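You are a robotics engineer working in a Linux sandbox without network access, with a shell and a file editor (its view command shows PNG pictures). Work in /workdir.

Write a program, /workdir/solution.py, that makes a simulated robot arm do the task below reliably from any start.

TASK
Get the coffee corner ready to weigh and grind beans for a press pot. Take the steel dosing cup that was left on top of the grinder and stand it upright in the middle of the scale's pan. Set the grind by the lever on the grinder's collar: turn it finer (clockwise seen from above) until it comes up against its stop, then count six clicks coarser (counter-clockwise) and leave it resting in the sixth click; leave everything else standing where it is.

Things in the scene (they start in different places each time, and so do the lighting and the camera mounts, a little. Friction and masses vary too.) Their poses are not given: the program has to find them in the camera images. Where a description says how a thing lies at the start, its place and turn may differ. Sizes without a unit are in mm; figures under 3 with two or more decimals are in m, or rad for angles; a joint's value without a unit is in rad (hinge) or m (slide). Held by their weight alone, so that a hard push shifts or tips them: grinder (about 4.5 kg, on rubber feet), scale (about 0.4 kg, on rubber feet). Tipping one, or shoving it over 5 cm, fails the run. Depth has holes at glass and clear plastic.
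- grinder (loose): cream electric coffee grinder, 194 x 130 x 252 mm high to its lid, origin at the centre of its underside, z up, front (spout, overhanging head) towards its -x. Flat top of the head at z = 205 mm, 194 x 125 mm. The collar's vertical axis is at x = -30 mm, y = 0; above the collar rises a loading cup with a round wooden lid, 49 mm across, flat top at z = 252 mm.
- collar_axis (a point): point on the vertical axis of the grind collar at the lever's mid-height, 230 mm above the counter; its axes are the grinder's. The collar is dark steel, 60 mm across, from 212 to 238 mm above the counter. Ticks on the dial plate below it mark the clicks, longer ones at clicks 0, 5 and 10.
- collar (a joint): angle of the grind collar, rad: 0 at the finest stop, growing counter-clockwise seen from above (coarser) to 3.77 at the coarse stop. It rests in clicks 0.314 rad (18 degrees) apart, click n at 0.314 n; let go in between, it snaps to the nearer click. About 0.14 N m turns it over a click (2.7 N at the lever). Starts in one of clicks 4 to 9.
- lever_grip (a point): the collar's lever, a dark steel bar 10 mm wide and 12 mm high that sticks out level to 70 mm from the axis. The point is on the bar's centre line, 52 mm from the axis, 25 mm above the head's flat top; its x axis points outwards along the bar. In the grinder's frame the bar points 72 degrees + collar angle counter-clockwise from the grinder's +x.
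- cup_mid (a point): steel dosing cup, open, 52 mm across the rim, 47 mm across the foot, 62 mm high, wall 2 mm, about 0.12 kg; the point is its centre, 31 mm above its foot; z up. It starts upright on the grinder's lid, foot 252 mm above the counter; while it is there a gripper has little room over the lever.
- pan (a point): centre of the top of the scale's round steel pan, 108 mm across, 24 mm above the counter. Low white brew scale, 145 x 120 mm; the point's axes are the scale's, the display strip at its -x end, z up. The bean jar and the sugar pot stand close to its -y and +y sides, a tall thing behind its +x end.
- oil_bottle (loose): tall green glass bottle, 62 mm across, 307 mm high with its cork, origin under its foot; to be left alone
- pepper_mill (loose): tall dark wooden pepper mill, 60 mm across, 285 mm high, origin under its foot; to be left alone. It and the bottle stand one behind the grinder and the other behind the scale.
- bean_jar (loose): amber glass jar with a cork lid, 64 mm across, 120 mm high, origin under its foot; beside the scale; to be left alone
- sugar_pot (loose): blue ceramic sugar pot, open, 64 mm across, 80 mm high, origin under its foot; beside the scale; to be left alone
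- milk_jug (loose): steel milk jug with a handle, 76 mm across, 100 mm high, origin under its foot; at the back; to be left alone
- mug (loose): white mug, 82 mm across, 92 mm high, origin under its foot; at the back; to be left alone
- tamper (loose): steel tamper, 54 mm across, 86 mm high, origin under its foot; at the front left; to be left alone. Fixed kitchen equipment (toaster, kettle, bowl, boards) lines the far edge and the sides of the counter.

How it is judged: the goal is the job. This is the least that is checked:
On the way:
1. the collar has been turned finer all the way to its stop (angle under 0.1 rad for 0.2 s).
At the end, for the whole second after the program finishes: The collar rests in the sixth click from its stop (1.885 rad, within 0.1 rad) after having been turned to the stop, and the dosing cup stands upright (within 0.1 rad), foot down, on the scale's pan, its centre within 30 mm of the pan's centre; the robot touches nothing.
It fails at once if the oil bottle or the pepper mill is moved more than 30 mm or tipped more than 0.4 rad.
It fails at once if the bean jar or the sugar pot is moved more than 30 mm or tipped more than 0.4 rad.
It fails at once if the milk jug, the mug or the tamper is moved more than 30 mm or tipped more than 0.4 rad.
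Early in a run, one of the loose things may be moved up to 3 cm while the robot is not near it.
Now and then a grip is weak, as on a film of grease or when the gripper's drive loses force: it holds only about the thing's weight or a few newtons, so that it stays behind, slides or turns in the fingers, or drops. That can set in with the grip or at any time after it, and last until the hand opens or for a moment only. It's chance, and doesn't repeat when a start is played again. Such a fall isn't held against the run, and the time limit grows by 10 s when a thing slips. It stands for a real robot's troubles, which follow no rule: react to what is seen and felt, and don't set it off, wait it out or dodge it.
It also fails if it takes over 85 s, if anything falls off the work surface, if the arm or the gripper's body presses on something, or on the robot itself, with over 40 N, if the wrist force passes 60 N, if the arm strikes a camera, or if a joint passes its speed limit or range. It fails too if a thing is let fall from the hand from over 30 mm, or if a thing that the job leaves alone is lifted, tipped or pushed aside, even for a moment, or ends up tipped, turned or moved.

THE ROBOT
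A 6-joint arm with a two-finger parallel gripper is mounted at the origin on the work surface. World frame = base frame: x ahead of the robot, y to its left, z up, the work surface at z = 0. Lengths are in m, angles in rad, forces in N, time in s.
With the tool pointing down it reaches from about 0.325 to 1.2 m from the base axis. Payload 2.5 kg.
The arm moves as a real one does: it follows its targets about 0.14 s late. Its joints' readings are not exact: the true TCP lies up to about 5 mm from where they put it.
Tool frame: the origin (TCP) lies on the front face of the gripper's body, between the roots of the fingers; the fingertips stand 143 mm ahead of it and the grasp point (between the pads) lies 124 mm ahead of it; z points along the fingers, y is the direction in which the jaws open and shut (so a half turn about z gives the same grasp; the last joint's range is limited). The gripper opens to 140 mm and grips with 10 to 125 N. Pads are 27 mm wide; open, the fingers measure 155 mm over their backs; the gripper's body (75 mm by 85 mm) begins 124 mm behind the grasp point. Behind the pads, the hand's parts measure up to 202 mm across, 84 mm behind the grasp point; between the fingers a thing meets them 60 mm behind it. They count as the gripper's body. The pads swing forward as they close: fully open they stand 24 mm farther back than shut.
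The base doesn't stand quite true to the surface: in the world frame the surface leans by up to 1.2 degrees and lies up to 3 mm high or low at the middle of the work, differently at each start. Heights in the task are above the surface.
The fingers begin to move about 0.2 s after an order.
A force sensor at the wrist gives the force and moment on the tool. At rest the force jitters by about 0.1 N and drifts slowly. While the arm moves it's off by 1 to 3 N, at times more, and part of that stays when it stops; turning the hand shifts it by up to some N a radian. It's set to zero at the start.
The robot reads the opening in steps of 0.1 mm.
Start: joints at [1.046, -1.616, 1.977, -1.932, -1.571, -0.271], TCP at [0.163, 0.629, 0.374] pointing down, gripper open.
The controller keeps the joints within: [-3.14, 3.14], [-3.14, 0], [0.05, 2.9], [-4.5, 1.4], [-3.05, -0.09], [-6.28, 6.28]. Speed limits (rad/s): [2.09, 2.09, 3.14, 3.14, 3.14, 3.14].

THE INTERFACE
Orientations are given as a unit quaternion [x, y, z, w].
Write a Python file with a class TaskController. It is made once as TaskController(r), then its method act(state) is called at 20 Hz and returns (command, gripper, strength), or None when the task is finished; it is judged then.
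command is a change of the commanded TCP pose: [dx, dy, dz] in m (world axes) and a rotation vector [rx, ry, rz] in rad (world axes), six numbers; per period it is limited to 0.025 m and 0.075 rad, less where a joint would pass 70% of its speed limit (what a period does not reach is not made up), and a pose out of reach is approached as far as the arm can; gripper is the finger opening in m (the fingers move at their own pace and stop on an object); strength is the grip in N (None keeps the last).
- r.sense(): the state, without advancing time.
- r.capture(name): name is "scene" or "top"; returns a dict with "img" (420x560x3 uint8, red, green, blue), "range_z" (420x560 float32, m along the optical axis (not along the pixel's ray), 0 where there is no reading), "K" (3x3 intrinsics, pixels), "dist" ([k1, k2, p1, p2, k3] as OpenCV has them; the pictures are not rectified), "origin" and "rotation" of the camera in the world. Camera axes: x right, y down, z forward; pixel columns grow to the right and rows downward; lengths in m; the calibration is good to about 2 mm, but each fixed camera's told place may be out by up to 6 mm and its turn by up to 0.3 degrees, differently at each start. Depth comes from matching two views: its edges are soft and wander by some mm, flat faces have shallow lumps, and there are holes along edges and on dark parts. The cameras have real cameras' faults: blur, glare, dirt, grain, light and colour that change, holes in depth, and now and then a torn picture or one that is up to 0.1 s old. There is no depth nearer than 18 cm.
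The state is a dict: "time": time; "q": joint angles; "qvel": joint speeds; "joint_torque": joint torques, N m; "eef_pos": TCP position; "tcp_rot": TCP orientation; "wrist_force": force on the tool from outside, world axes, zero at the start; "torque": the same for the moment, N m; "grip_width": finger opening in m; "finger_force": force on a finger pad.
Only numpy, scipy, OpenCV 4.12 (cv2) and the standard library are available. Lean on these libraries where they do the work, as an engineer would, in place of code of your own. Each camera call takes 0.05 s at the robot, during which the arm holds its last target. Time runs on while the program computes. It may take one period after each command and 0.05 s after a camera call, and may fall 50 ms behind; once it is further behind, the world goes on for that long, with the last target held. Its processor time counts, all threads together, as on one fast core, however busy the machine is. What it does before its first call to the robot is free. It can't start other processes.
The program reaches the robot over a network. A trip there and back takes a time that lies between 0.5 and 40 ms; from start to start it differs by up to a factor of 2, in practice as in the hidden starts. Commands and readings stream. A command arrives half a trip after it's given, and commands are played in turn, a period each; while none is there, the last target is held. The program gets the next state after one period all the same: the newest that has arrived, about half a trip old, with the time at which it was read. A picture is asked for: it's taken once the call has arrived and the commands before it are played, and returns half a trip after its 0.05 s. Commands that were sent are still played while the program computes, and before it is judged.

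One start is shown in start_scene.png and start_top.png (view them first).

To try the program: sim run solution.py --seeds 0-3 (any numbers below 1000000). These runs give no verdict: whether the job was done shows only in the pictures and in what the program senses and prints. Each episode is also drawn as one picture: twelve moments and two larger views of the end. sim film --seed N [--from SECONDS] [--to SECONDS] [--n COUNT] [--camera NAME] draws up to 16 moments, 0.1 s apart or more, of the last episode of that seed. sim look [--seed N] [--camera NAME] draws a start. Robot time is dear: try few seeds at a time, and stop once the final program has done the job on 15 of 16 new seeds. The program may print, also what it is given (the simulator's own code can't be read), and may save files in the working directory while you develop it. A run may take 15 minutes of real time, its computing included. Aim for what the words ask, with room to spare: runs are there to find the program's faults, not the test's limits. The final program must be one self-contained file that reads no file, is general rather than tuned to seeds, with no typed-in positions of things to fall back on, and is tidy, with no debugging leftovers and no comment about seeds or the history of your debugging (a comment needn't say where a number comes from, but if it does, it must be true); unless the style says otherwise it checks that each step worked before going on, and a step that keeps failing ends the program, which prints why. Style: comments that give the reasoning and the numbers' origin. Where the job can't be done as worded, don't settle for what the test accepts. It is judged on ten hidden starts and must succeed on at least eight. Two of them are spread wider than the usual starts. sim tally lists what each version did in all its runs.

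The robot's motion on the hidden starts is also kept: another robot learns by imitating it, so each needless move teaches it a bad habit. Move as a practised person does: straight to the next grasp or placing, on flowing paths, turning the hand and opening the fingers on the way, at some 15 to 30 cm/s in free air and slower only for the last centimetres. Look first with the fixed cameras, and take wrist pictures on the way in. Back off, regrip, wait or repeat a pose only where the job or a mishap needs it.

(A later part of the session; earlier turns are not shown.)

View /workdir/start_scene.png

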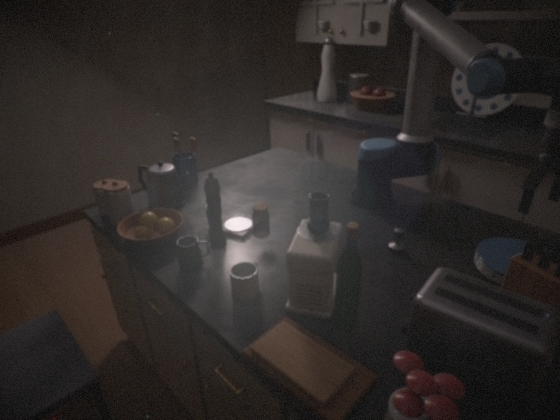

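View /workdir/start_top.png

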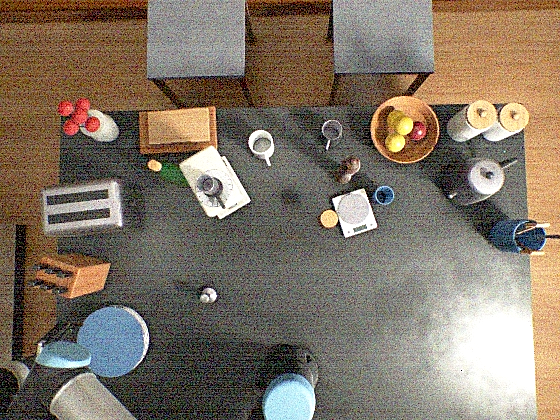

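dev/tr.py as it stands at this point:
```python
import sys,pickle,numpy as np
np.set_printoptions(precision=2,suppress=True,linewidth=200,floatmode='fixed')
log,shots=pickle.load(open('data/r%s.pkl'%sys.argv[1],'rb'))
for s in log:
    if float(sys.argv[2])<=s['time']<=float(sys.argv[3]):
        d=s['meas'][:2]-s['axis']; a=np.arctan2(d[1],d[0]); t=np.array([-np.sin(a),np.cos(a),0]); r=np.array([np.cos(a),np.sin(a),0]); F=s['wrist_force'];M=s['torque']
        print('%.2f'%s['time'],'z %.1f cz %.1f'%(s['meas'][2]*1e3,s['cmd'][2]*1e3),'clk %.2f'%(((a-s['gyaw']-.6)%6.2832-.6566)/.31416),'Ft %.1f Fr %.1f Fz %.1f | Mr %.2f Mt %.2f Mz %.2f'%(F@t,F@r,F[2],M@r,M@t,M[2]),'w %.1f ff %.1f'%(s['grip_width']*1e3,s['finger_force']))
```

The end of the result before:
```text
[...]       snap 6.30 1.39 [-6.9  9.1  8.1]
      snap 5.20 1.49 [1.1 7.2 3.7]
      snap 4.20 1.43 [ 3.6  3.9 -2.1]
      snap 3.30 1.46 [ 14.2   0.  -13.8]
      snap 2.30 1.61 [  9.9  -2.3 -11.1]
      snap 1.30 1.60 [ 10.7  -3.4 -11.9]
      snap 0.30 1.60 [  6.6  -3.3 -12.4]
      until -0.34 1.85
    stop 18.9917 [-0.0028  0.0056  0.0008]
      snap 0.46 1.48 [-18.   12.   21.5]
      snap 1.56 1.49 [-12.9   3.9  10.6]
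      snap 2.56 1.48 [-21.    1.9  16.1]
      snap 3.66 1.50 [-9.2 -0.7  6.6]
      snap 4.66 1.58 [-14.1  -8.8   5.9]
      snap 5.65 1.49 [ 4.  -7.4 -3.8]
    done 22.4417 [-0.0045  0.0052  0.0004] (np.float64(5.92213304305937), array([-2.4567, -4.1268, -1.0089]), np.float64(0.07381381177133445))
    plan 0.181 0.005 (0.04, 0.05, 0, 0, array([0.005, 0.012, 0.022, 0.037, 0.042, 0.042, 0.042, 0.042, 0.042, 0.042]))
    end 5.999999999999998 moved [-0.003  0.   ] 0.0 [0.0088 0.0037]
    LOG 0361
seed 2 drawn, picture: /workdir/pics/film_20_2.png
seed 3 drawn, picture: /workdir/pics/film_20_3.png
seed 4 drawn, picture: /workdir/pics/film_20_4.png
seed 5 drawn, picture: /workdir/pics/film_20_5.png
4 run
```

```bash
cd /workdir; python3 dev/tr.py 0248 16.8 20; echo; python3 dev/tr.py 3277 14.9 19.2
```

```text
16.83 z 361.3 cz 361.5 clk 1.25 Ft -2.9 Fr -2.6 Fz -5.6 | Mr -0.85 Mt 1.15 Mz 0.15 w 5.1 ff 77.6
16.88 z 361.3 cz 361.5 clk 1.15 Ft -2.3 Fr -2.9 Fz -5.0 | Mr -0.76 Mt 1.07 Mz 0.13 w 5.1 ff 77.6
16.93 z 361.3 cz 361.5 clk 1.06 Ft -0.9 Fr -2.2 Fz -3.3 | Mr -0.24 Mt 0.76 Mz 0.14 w 5.1 ff 77.7
16.98 z 361.3 cz 361.5 clk 0.96 Ft 2.5 Fr -0.2 Fz -0.7 | Mr 1.05 Mt 0.20 Mz 0.24 w 5.1 ff 78.0
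17.03 z 361.3 cz 361.5 clk 0.86 Ft 5.3 Fr 0.9 Fz 3.4 | Mr 2.37 Mt -0.25 Mz 0.37 w 5.1 ff 78.3
17.08 z 361.4 cz 361.6 clk 0.76 Ft 10.0 Fr 3.2 Fz 7.2 | Mr 3.57 Mt -0.59 Mz 0.49 w 5.1 ff 79.3
17.13 z 361.4 cz 361.6 clk 0.67 Ft 13.2 Fr 2.3 Fz 9.1 | Mr 4.61 Mt -0.81 Mz 0.62 w 5.1 ff 80.2
17.18 z 361.4 cz 361.7 clk 0.58 Ft 15.8 Fr 1.5 Fz 11.3 | Mr 5.43 Mt -0.88 Mz 0.77 w 5.1 ff 81.0
17.23 z 361.5 cz 361.7 clk 0.49 Ft 3.6 Fr 0.7 Fz -0.5 | Mr 1.25 Mt 0.21 Mz 0.75 w 5.1 ff 79.1
17.28 z 361.3 cz 361.6 clk 0.38 Ft -5.2 Fr -1.3 Fz -9.3 | Mr -1.72 Mt 0.90 Mz 0.03 w 5.1 ff 77.5
17.33 z 361.3 cz 361.6 clk 0.28 Ft -2.3 Fr -0.4 Fz -5.7 | Mr -0.82 Mt 0.66 Mz 0.14 w 5.1 ff 77.7
17.38 z 361.3 cz 361.6 clk 0.19 Ft -1.5 Fr -0.2 Fz -5.7 | Mr -0.73 Mt 0.64 Mz 0.13 w 5.1 ff 77.7
17.43 z 361.3 cz 361.5 clk 0.10 Ft -1.0 Fr -0.6 Fz -5.0 | Mr -0.29 Mt 0.55 Mz 0.11 w 5.1 ff 77.8
17.48 z 361.2 cz 361.5 clk 0.01 Ft 7.0 Fr -0.8 Fz -0.2 | Mr 2.67 Mt 0.57 Mz 0.49 w 5.1 ff 78.5
17.53 z 361.1 cz 361.5 clk -0.05 Ft 8.6 Fr 2.4 Fz 3.8 | Mr 3.02 Mt -0.38 Mz 1.12 w 5.1 ff 81.0
17.58 z 361.2 cz 361.5 clk -0.12 Ft 2.6 Fr 3.3 Fz -0.5 | Mr 1.18 Mt -0.81 Mz 1.25 w 5.1 ff 82.2
17.63 z 361.2 cz 361.5 clk -0.18 Ft 2.1 Fr 2.8 Fz -0.9 | Mr 0.84 Mt -0.89 Mz 1.32 w 5.1 ff 83.0
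17.68 z 361.2 cz 361.5 clk -0.23 Ft 1.9 Fr 3.0 Fz -2.2 | Mr 0.62 Mt -0.92 Mz 1.37 w 5.1 ff 83.5
17.73 z 361.2 cz 361.5 clk -0.26 Ft 1.5 Fr 2.9 Fz -2.4 | Mr 0.51 Mt -0.93 Mz 1.39 w 5.1 ff 83.8
17.78 z 361.2 cz 361.5 clk -0.29 Ft 1.8 Fr 3.1 Fz -2.3 | Mr 0.48 Mt -0.92 Mz 1.40 w 5.1 ff 84.0
17.83 z 361.2 cz 361.5 clk -0.32 Ft 1.5 Fr 3.6 Fz -2.0 | Mr 0.48 Mt -0.91 Mz 1.41 w 5.1 ff 84.1
17.88 z 361.2 cz 361.4 clk -0.34 Ft 1.4 Fr 3.2 Fz -2.1 | Mr 0.46 Mt -0.91 Mz 1.42 w 5.1 ff 84.2
17.93 z 361.2 cz 361.4 clk -0.37 Ft 1.4 Fr 2.9 Fz -1.9 | Mr 0.47 Mt -0.91 Mz 1.42 w 5.1 ff 84.3
17.98 z 361.2 cz 361.4 clk -0.39 Ft 1.8 Fr 3.3 Fz -1.5 | Mr 0.48 Mt -0.90 Mz 1.42 w 5.1 ff 84.3
18.03 z 361.2 cz 361.4 clk -0.42 Ft 1.3 Fr 2.7 Fz -1.2 | Mr 0.48 Mt -0.90 Mz 1.42 w 5.1 ff 84.4
18.08 z 361.2 cz 361.4 clk -0.44 Ft 1.5 Fr 3.4 Fz -1.4 | Mr 0.48 Mt -0.90 Mz 1.42 w 5.1 ff 84.4
18.13 z 361.1 cz 361.4 clk -0.46 Ft 1.7 Fr 3.5 Fz -1.5 | Mr 0.48 Mt -0.89 Mz 1.42 w 5.1 ff 84.5
18.18 z 361.1 cz 361.4 clk -0.49 Ft 1.0 Fr 3.3 Fz -1.4 | Mr 0.48 Mt -0.89 Mz 1.43 w 5.1 ff 84.5
18.23 z 361.1 cz 361.4 clk -0.51 Ft 1.1 Fr 3.5 Fz -1.4 | Mr 0.48 Mt -0.89 Mz 1.43 w 5.1 ff 84.6
18.28 z 361.1 cz 361.4 clk -0.54 Ft 1.5 Fr 3.5 Fz -1.2 | Mr 0.48 Mt -0.89 Mz 1.42 w 5.1 ff 84.6
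18.33 z 361.1 cz 361.3 clk -0.56 Ft 1.4 Fr 3.4 Fz -1.5 | Mr 0.49 Mt -0.88 Mz 1.43 w 5.1 ff 84.7
18.38 z 361.1 cz 361.3 clk -0.58 Ft 1.0 Fr 3.2 Fz -1.1 | Mr 0.48 Mt -0.88 Mz 1.43 w 5.1 ff 84.7
18.43 z 361.1 cz 361.3 clk -0.61 Ft 1.6 Fr 3.4 Fz -0.8 | Mr 0.48 Mt -0.87 Mz 1.43 w 5.1 ff 84.7
18.48 z 361.1 cz 361.3 clk -0.63 Ft 1.6 Fr 3.6 Fz -1.4 | Mr 0.48 Mt -0.88 Mz 1.44 w 5.1 ff 84.8
18.53 z 361.1 cz 361.3 clk -0.66 Ft 1.7 Fr 3.5 Fz -1.8 | Mr 0.48 Mt -0.88 Mz 1.44 w 5.1 ff 84.8
18.58 z 361.1 cz 361.3 clk -0.68 Ft 1.8 Fr 3.5 Fz -1.2 | Mr 0.47 Mt -0.87 Mz 1.44 w 5.1 ff 84.8
18.63 z 361.1 cz 361.3 clk -0.70 Ft 1.5 Fr 3.4 Fz -1.3 | Mr 0.47 Mt -0.87 Mz 1.44 w 5.1 ff 84.9
18.68 z 361.1 cz 361.3 clk -0.73 Ft 1.1 Fr 3.4 Fz -1.0 | Mr 0.46 Mt -0.87 Mz 1.45 w 5.1 ff 84.9
18.73 z 361.1 cz 361.3 clk -0.75 Ft 1.4 Fr 3.7 Fz -1.1 | Mr 0.45 Mt -0.87 Mz 1.44 w 5.1 ff 85.0
18.78 z 361.1 cz 361.3 clk -0.77 Ft 1.5 Fr 3.8 Fz -0.8 | Mr 0.44 Mt -0.86 Mz 1.45 w 5.1 ff 85.0
18.83 z 361.1 cz 361.3 clk -0.80 Ft 1.3 Fr 3.6 Fz -0.9 | Mr 0.44 Mt -0.87 Mz 1.45 w 5.1 ff 85.0
18.88 z 361.1 cz 361.2 clk -0.82 Ft 1.3 Fr 3.4 Fz -1.3 | Mr 0.45 Mt -0.85 Mz 1.45 w 5.1 ff 85.1
18.93 z 361.1 cz 361.2 clk -0.85 Ft 1.6 Fr 3.3 Fz -0.7 | Mr 0.44 Mt -0.84 Mz 1.45 w 5.1 ff 85.1
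18.98 z 361.1 cz 361.2 clk -0.87 Ft 1.9 Fr 3.3 Fz -1.2 | Mr 0.45 Mt -0.84 Mz 1.45 w 5.1 ff 85.1
19.03 z 361.1 cz 361.2 clk -0.89 Ft 1.7 Fr 3.0 Fz -1.0 | Mr 0.44 Mt -0.83 Mz 1.45 w 5.1 ff 85.1
19.08 z 361.1 cz 361.2 clk -0.92 Ft 1.3 Fr 2.9 Fz -1.1 | Mr 0.42 Mt -0.83 Mz 1.46 w 5.1 ff 85.2
19.13 z 361.1 cz 361.2 clk -0.94 Ft 1.1 Fr 3.1 Fz -0.8 | Mr 0.41 Mt -0.81 Mz 1.46 w 5.1 ff 85.2
19.18 z 361.1 cz 361.2 clk -0.96 Ft 1.4 Fr 3.1 Fz -0.8 | Mr 0.40 Mt -0.81 Mz 1.45 w 5.1 ff 85.2
19.23 z 361.1 cz 361.2 clk -0.99 Ft 1.1 Fr 3.0 Fz -0.6 | Mr 0.41 Mt -0.82 Mz 1.46 w 5.1 ff 85.3
19.28 z 361.1 cz 361.2 clk -1.01 Ft 1.4 Fr 3.1 Fz -0.6 | Mr 0.41 Mt -0.84 Mz 1.46 w 5.1 ff 85.3
19.33 z 361.1 cz 361.2 clk -1.03 Ft 1.4 Fr 3.2 Fz -0.6 | Mr 0.42 Mt -0.86 Mz 1.46 w 5.1 ff 85.3
19.38 z 361.1 cz 361.2 clk -1.06 Ft 1.3 Fr 3.5 Fz -1.1 | Mr 0.42 Mt -0.87 Mz 1.46 w 5.1 ff 85.3
19.43 z 361.1 cz 361.2 clk -1.08 Ft 1.7 Fr 3.3 Fz -1.0 | Mr 0.43 Mt -0.88 Mz 1.46 w 5.1 ff 85.3
19.48 z 361.1 cz 361.2 clk -1.10 Ft 1.6 Fr 3.2 Fz -0.9 | Mr 0.42 Mt -0.87 Mz 1.46 w 5.1 ff 85.4
19.53 z 361.1 cz 361.2 clk -1.13 Ft 1.3 Fr 3.3 Fz -0.6 | Mr 0.42 Mt -0.88 Mz 1.46 w 5.1 ff 85.4
19.58 z 361.1 cz 361.1 clk -1.15 Ft 1.6 Fr 3.0 Fz -0.7 | Mr 0.41 Mt -0.88 Mz 1.46 w 5.1 ff 85.4

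14.91 z 361.7 cz 362.0 clk 1.57 Ft 10.7 Fr -1.1 Fz 3.7 | Mr 3.44 Mt 0.15 Mz 0.57 w 5.2 ff 80.9
14.96 z 361.6 cz 361.9 clk 1.47 Ft -2.2 Fr -4.6 Fz -8.6 | Mr -0.60 Mt 1.71 Mz -0.18 w 5.2 ff 78.6
15.01 z 361.6 cz 361.9 clk 1.38 Ft 1.6 Fr -3.9 Fz -4.2 | Mr 0.35 Mt 1.15 Mz -0.03 w 5.2 ff 78.3
15.06 z 361.6 cz 361.8 clk 1.29 Ft 1.0 Fr -3.9 Fz -4.4 | Mr 0.19 Mt 1.11 Mz -0.00 w 5.2 ff 78.4
15.11 z 361.6 cz 361.8 clk 1.20 Ft 0.6 Fr -2.4 Fz -2.4 | Mr 0.49 Mt 0.88 Mz -0.00 w 5.2 ff 78.4
15.16 z 361.6 cz 361.8 clk 1.10 Ft 4.2 Fr -1.4 Fz 1.9 | Mr 1.68 Mt 0.41 Mz 0.07 w 5.2 ff 78.8
15.21 z 361.6 cz 361.9 clk 1.00 Ft 8.9 Fr 0.1 Fz 4.4 | Mr 2.93 Mt 0.03 Mz 0.18 w 5.2 ff 79.8
15.26 z 361.6 cz 361.9 clk 0.91 Ft 12.2 Fr 0.5 Fz 7.1 | Mr 4.10 Mt -0.25 Mz 0.30 w 5.2 ff 80.8
15.31 z 361.7 cz 362.0 clk 0.82 Ft 15.1 Fr 0.6 Fz 10.0 | Mr 5.11 Mt -0.42 Mz 0.43 w 5.2 ff 81.6
15.36 z 361.7 cz 362.1 clk 0.73 Ft 16.4 Fr 0.9 Fz 12.2 | Mr 5.87 Mt -0.53 Mz 0.58 w 5.2 ff 82.4
15.41 z 361.8 cz 362.2 clk 0.64 Ft 13.3 Fr -0.0 Fz 6.8 | Mr 4.66 Mt 0.08 Mz 0.64 w 5.2 ff 81.5
15.46 z 361.6 cz 362.1 clk 0.53 Ft -2.1 Fr -3.0 Fz -8.5 | Mr -0.71 Mt 0.97 Mz -0.13 w 5.2 ff 78.6
15.51 z 361.6 cz 362.1 clk 0.44 Ft -0.4 Fr -2.3 Fz -4.9 | Mr 0.22 Mt 0.74 Mz 0.01 w 5.2 ff 78.3
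15.56 z 361.6 cz 362.0 clk 0.35 Ft -0.7 Fr -2.5 Fz -5.6 | Mr -0.03 Mt 0.74 Mz 0.05 w 5.2 ff 78.4
15.61 z 361.6 cz 362.0 clk 0.26 Ft 0.2 Fr -1.7 Fz -5.0 | Mr 0.26 Mt 0.62 Mz 0.03 w 5.2 ff 78.4
15.66 z 361.6 cz 362.0 clk 0.16 Ft 7.2 Fr -1.8 Fz 0.5 | Mr 3.05 Mt 0.58 Mz 0.33 w 5.2 ff 79.7
15.71 z 361.5 cz 362.0 clk 0.10 Ft 11.7 Fr 0.8 Fz 5.0 | Mr 4.34 Mt -0.36 Mz 1.10 w 5.2 ff 82.9
15.76 z 361.6 cz 362.0 clk 0.01 Ft 4.6 Fr 3.1 Fz -0.9 | Mr 1.80 Mt -1.20 Mz 1.36 w 5.2 ff 84.3
15.81 z 361.7 cz 362.0 clk -0.02 Ft 0.3 Fr 2.7 Fz -3.4 | Mr 0.34 Mt -1.06 Mz 1.21 w 5.2 ff 83.3
15.86 z 361.7 cz 361.9 clk 0.02 Ft -6.2 Fr 3.2 Fz -8.5 | Mr -2.21 Mt -1.18 Mz 0.93 w 5.2 ff 80.8
15.91 z 361.8 cz 361.8 clk 0.05 Ft -13.1 Fr 2.9 Fz -12.8 | Mr -4.38 Mt -1.08 Mz 0.53 w 5.2 ff 80.7
15.96 z 361.8 cz 361.8 clk 0.10 Ft -11.5 Fr 1.4 Fz -12.1 | Mr -3.83 Mt -0.62 Mz 0.35 w 5.2 ff 80.3
16.01 z 361.7 cz 361.7 clk 0.15 Ft -11.5 Fr 0.5 Fz -12.3 | Mr -3.91 Mt -0.28 Mz 0.19 w 5.2 ff 80.1
16.06 z 361.6 cz 361.6 clk 0.22 Ft -10.2 Fr -0.2 Fz -12.3 | Mr -3.74 Mt 0.10 Mz -0.01 w 5.2 ff 80.0
16.11 z 361.5 cz 361.5 clk 0.29 Ft -9.8 Fr -0.7 Fz -12.1 | Mr -3.46 Mt 0.43 Mz -0.23 w 5.2 ff 79.9
16.16 z 361.5 cz 361.4 clk 0.37 Ft -9.2 Fr -1.3 Fz -10.6 | Mr -3.09 Mt 0.72 Mz -0.47 w 5.2 ff 79.9
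16.21 z 361.4 cz 361.3 clk 0.46 Ft -8.4 Fr -2.6 Fz -9.0 | Mr -2.64 Mt 0.95 Mz -0.71 w 5.2 ff 80.2
16.26 z 361.3 cz 361.3 clk 0.55 Ft -7.0 Fr -2.5 Fz -7.5 | Mr -2.21 Mt 1.11 Mz -0.94 w 5.2 ff 80.7
16.31 z 361.2 cz 361.2 clk 0.65 Ft -5.6 Fr -3.3 Fz -6.8 | Mr -1.78 Mt 1.28 Mz -1.14 w 5.2 ff 81.3
16.36 z 361.3 cz 361.4 clk 0.75 Ft 19.2 Fr 1.9 Fz 16.4 | Mr 6.57 Mt -0.77 Mz -0.41 w 5.2 ff 82.9
16.41 z 361.3 cz 361.4 clk 0.85 Ft 10.7 Fr 0.4 Fz 7.7 | Mr 3.37 Mt -0.10 Mz -0.48 w 5.2 ff 80.6
16.46 z 361.4 cz 361.5 clk 0.95 Ft 8.7 Fr 1.1 Fz 7.3 | Mr 3.01 Mt -0.37 Mz -0.44 w 5.2 ff 80.4
16.51 z 361.4 cz 361.5 clk 1.05 Ft 7.3 Fr 1.4 Fz 5.5 | Mr 2.32 Mt -0.46 Mz -0.35 w 5.2 ff 79.8
16.56 z 361.4 cz 361.5 clk 1.16 Ft 1.9 Fr 0.3 Fz 0.9 | Mr 0.81 Mt -0.16 Mz -0.34 w 5.2 ff 78.9
16.61 z 361.4 cz 361.5 clk 1.26 Ft -2.9 Fr -0.5 Fz -3.3 | Mr -0.95 Mt 0.25 Mz -0.39 w 5.2 ff 79.3
16.66 z 361.4 cz 361.5 clk 1.36 Ft -7.5 Fr -1.7 Fz -7.9 | Mr -2.52 Mt 0.67 Mz -0.46 w 5.2 ff 79.9
16.71 z 361.4 cz 361.4 clk 1.46 Ft -7.5 Fr -3.3 Fz -8.3 | Mr -2.58 Mt 0.98 Mz -0.62 w 5.2 ff 80.2
16.76 z 361.3 cz 361.3 clk 1.57 Ft -6.8 Fr -3.4 Fz -8.5 | Mr -2.13 Mt 1.14 Mz -0.81 w 5.2 ff 80.4
16.81 z 361.2 cz 361.3 clk 1.67 Ft -5.1 Fr -2.7 Fz -8.5 | Mr -1.65 Mt 1.21 Mz -1.02 w 5.2 ff 80.9
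16.86 z 361.2 cz 361.2 clk 1.76 Ft -4.3 Fr -2.7 Fz -7.3 | Mr -1.25 Mt 1.26 Mz -1.19 w 5.2 ff 81.5
16.91 z 361.3 cz 361.3 clk 1.87 Ft 14.5 Fr 7.0 Fz 13.9 | Mr 5.23 Mt -2.05 Mz -0.44 w 5.2 ff 82.3
16.96 z 361.3 cz 361.4 clk 1.97 Ft 9.4 Fr 4.4 Fz 9.0 | Mr 3.52 Mt -1.40 Mz -0.53 w 5.2 ff 80.9
17.01 z 361.3 cz 361.5 clk 2.06 Ft 8.5 Fr 4.6 Fz 8.6 | Mr 3.12 Mt -1.56 Mz -0.47 w 5.2 ff 80.7
17.06 z 361.4 cz 361.5 clk 2.17 Ft 6.5 Fr 4.5 Fz 6.8 | Mr 2.47 Mt -1.39 Mz -0.39 w 5.2 ff 80.1
17.11 z 361.4 cz 361.5 clk 2.27 Ft 2.0 Fr 1.7 Fz 2.2 | Mr 0.99 Mt -0.65 Mz -0.41 w 5.2 ff 79.0
17.16 z 361.4 cz 361.5 clk 2.37 Ft -2.7 Fr -0.2 Fz -4.4 | Mr -0.60 Mt 0.18 Mz -0.47 w 5.2 ff 79.3
17.21 z 361.4 cz 361.4 clk 2.47 Ft -6.4 Fr -3.3 Fz -7.5 | Mr -2.04 Mt 0.99 Mz -0.53 w 5.2 ff 79.9
17.26 z 361.3 cz 361.4 clk 2.57 Ft -6.4 Fr -4.1 Fz -10.2 | Mr -2.20 Mt 1.32 Mz -0.70 w 5.2 ff 80.3
17.31 z 361.3 cz 361.3 clk 2.67 Ft -5.4 Fr -3.8 Fz -8.7 | Mr -1.72 Mt 1.29 Mz -0.89 w 5.2 ff 80.6
17.36 z 361.2 cz 361.3 clk 2.77 Ft -3.5 Fr -3.6 Fz -7.2 | Mr -1.22 Mt 1.21 Mz -1.09 w 5.2 ff 81.1
17.41 z 361.1 cz 361.2 clk 2.86 Ft -2.5 Fr -3.3 Fz -6.8 | Mr -0.84 Mt 1.16 Mz -1.25 w 5.2 ff 81.8
17.46 z 361.2 cz 361.3 clk 2.97 Ft 12.9 Fr 8.4 Fz 12.1 | Mr 4.37 Mt -2.93 Mz -0.50 w 5.2 ff 81.9
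17.51 z 361.3 cz 361.4 clk 3.06 Ft 9.5 Fr 7.2 Fz 8.1 | Mr 3.30 Mt -2.49 Mz -0.52 w 5.2 ff 81.0
17.56 z 361.3 cz 361.4 clk 3.16 Ft 8.5 Fr 8.1 Fz 8.9 | Mr 2.88 Mt -2.59 Mz -0.46 w 5.2 ff 80.7
17.61 z 361.3 cz 361.5 clk 3.26 Ft 6.3 Fr 7.2 Fz 7.0 | Mr 2.27 Mt -2.24 Mz -0.41 w 5.2 ff 80.1
17.66 z 361.3 cz 361.5 clk 3.36 Ft 2.8 Fr 2.9 Fz 2.0 | Mr 0.86 Mt -1.21 Mz -0.43 w 5.2 ff 79.1
17.71 z 361.3 cz 361.5 clk 3.46 Ft -2.7 Fr -0.5 Fz -1.8 | Mr -0.51 Mt -0.10 Mz -0.49 w 5.2 ff 79.4
17.76 z 361.3 cz 361.4 clk 3.56 Ft -5.6 Fr -3.5 Fz -6.1 | Mr -1.75 Mt 0.94 Mz -0.58 w 5.2 ff 80.0
17.81 z 361.3 cz 361.4 clk 3.65 Ft -6.5 Fr -3.4 Fz -7.4 | Mr -1.99 Mt 1.36 Mz -0.74 w 5.2 ff 80.4
17.86 z 361.3 cz 361.3 clk 3.75 Ft -5.0 Fr -2.3 Fz -6.9 | Mr -1.45 Mt 1.21 Mz -0.93 w 5.2 ff 80.7
17.91 z 361.2 cz 361.3 clk 3.85 Ft -3.0 Fr -1.8 Fz -6.8 | Mr -0.96 Mt 1.04 Mz -1.13 w 5.2 ff 81.3
17.96 z 361.2 cz 361.3 clk 3.94 Ft -1.7 Fr -2.0 Fz -5.6 | Mr -0.54 Mt 0.96 Mz -1.30 w 5.2 ff 82.2
18.01 z 361.2 cz 361.3 clk 4.05 Ft 9.9 Fr 7.9 Fz 8.6 | Mr 3.27 Mt -2.84 Mz -0.52 w 5.2 ff 81.0
18.06 z 361.3 cz 361.4 clk 4.14 Ft 7.7 Fr 8.2 Fz 7.0 | Mr 2.71 Mt -2.77 Mz -0.47 w 5.2 ff 80.6
18.11 z 361.3 cz 361.4 clk 4.23 Ft 7.6 Fr 8.6 Fz 6.5 | Mr 2.40 Mt -2.83 Mz -0.42 w 5.2 ff 80.3
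18.16 z 361.3 cz 361.5 clk 4.33 Ft 6.3 Fr 6.2 Fz 5.5 | Mr 1.84 Mt -2.39 Mz -0.40 w 5.2 ff 79.8
18.21 z 361.3 cz 361.5 clk 4.43 Ft 2.2 Fr 3.2 Fz 2.2 | Mr 0.71 Mt -1.40 Mz -0.46 w 5.2 ff 79.1
18.26 z 361.3 cz 361.5 clk 4.52 Ft -2.0 Fr 0.4 Fz -1.9 | Mr -0.36 Mt -0.37 Mz -0.55 w 5.2 ff 79.4
18.31 z 361.3 cz 361.5 clk 4.62 Ft -4.8 Fr -1.8 Fz -3.3 | Mr -1.33 Mt 0.53 Mz -0.64 w 5.2 ff 80.0
18.36 z 361.3 cz 361.4 clk 4.71 Ft -7.2 Fr -3.4 Fz -5.8 | Mr -2.15 Mt 1.21 Mz -0.74 w 5.2 ff 80.8
18.41 z 361.3 cz 361.4 clk 4.81 Ft -4.2 Fr -1.8 Fz -4.6 | Mr -1.27 Mt 0.87 Mz -0.97 w 5.2 ff 81.0
18.46 z 361.2 cz 361.3 clk 4.90 Ft -3.5 Fr -1.8 Fz -4.8 | Mr -0.85 Mt 0.73 Mz -1.17 w 5.2 ff 81.6
18.51 z 361.2 cz 361.3 clk 5.00 Ft -1.6 Fr -2.5 Fz -3.7 | Mr -0.42 Mt 0.64 Mz -1.34 w 5.2 ff 82.8
18.56 z 361.3 cz 361.4 clk 5.10 Ft 7.1 Fr 5.8 Fz 3.4 | Mr 2.53 Mt -2.22 Mz -0.45 w 5.2 ff 80.1
18.61 z 361.3 cz 361.4 clk 5.19 Ft 5.6 Fr 6.2 Fz 4.1 | Mr 2.07 Mt -2.43 Mz -0.38 w 5.2 ff 79.9
18.66 z 361.3 cz 361.4 clk 5.29 Ft 4.3 Fr 7.7 Fz 4.5 | Mr 1.76 Mt -2.59 Mz -0.33 w 5.2 ff 79.7
18.71 z 361.3 cz 361.4 clk 5.38 Ft 3.0 Fr 6.8 Fz 2.5 | Mr 1.18 Mt -2.31 Mz -0.37 w 5.2 ff 79.3
18.76 z 361.3 cz 361.5 clk 5.47 Ft 0.8 Fr 5.4 Fz 1.6 | Mr 0.34 Mt -1.75 Mz -0.47 w 5.2 ff 79.1
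18.81 z 361.3 cz 361.5 clk 5.56 Ft -1.5 Fr 3.5 Fz 0.2 | Mr -0.45 Mt -1.11 Mz -0.58 w 5.2 ff 79.6
18.86 z 361.3 cz 361.5 clk 5.65 Ft -3.9 Fr 1.6 Fz -0.5 | Mr -1.14 Mt -0.50 Mz -0.68 w 5.2 ff 80.3
18.91 z 361.3 cz 361.5 clk 5.73 Ft -5.1 Fr -1.0 Fz -1.5 | Mr -1.66 Mt 0.11 Mz -0.78 w 5.2 ff 80.8
18.96 z 361.3 cz 361.4 clk 5.80 Ft -6.4 Fr -2.1 Fz -1.8 | Mr -2.05 Mt 0.55 Mz -0.87 w 5.2 ff 81.3
19.01 z 361.3 cz 361.4 clk 5.86 Ft -3.8 Fr -1.3 Fz -2.4 | Mr -1.26 Mt 0.53 Mz -0.99 w 5.2 ff 81.2
19.06 z 361.3 cz 361.4 clk 5.91 Ft -3.3 Fr -1.8 Fz -2.7 | Mr -1.18 Mt 0.61 Mz -1.06 w 5.2 ff 81.4
19.11 z 361.3 cz 361.4 clk 5.96 Ft 4.0 Fr 2.3 Fz 1.3 | Mr 1.31 Mt -0.82 Mz -0.04 w 5.2 ff 79.1
19.16 z 361.4 cz 361.4 clk 5.99 Ft 5.2 Fr 1.9 Fz -0.7 | Mr 1.67 Mt -0.77 Mz 0.06 w 5.2 ff 79.4
```

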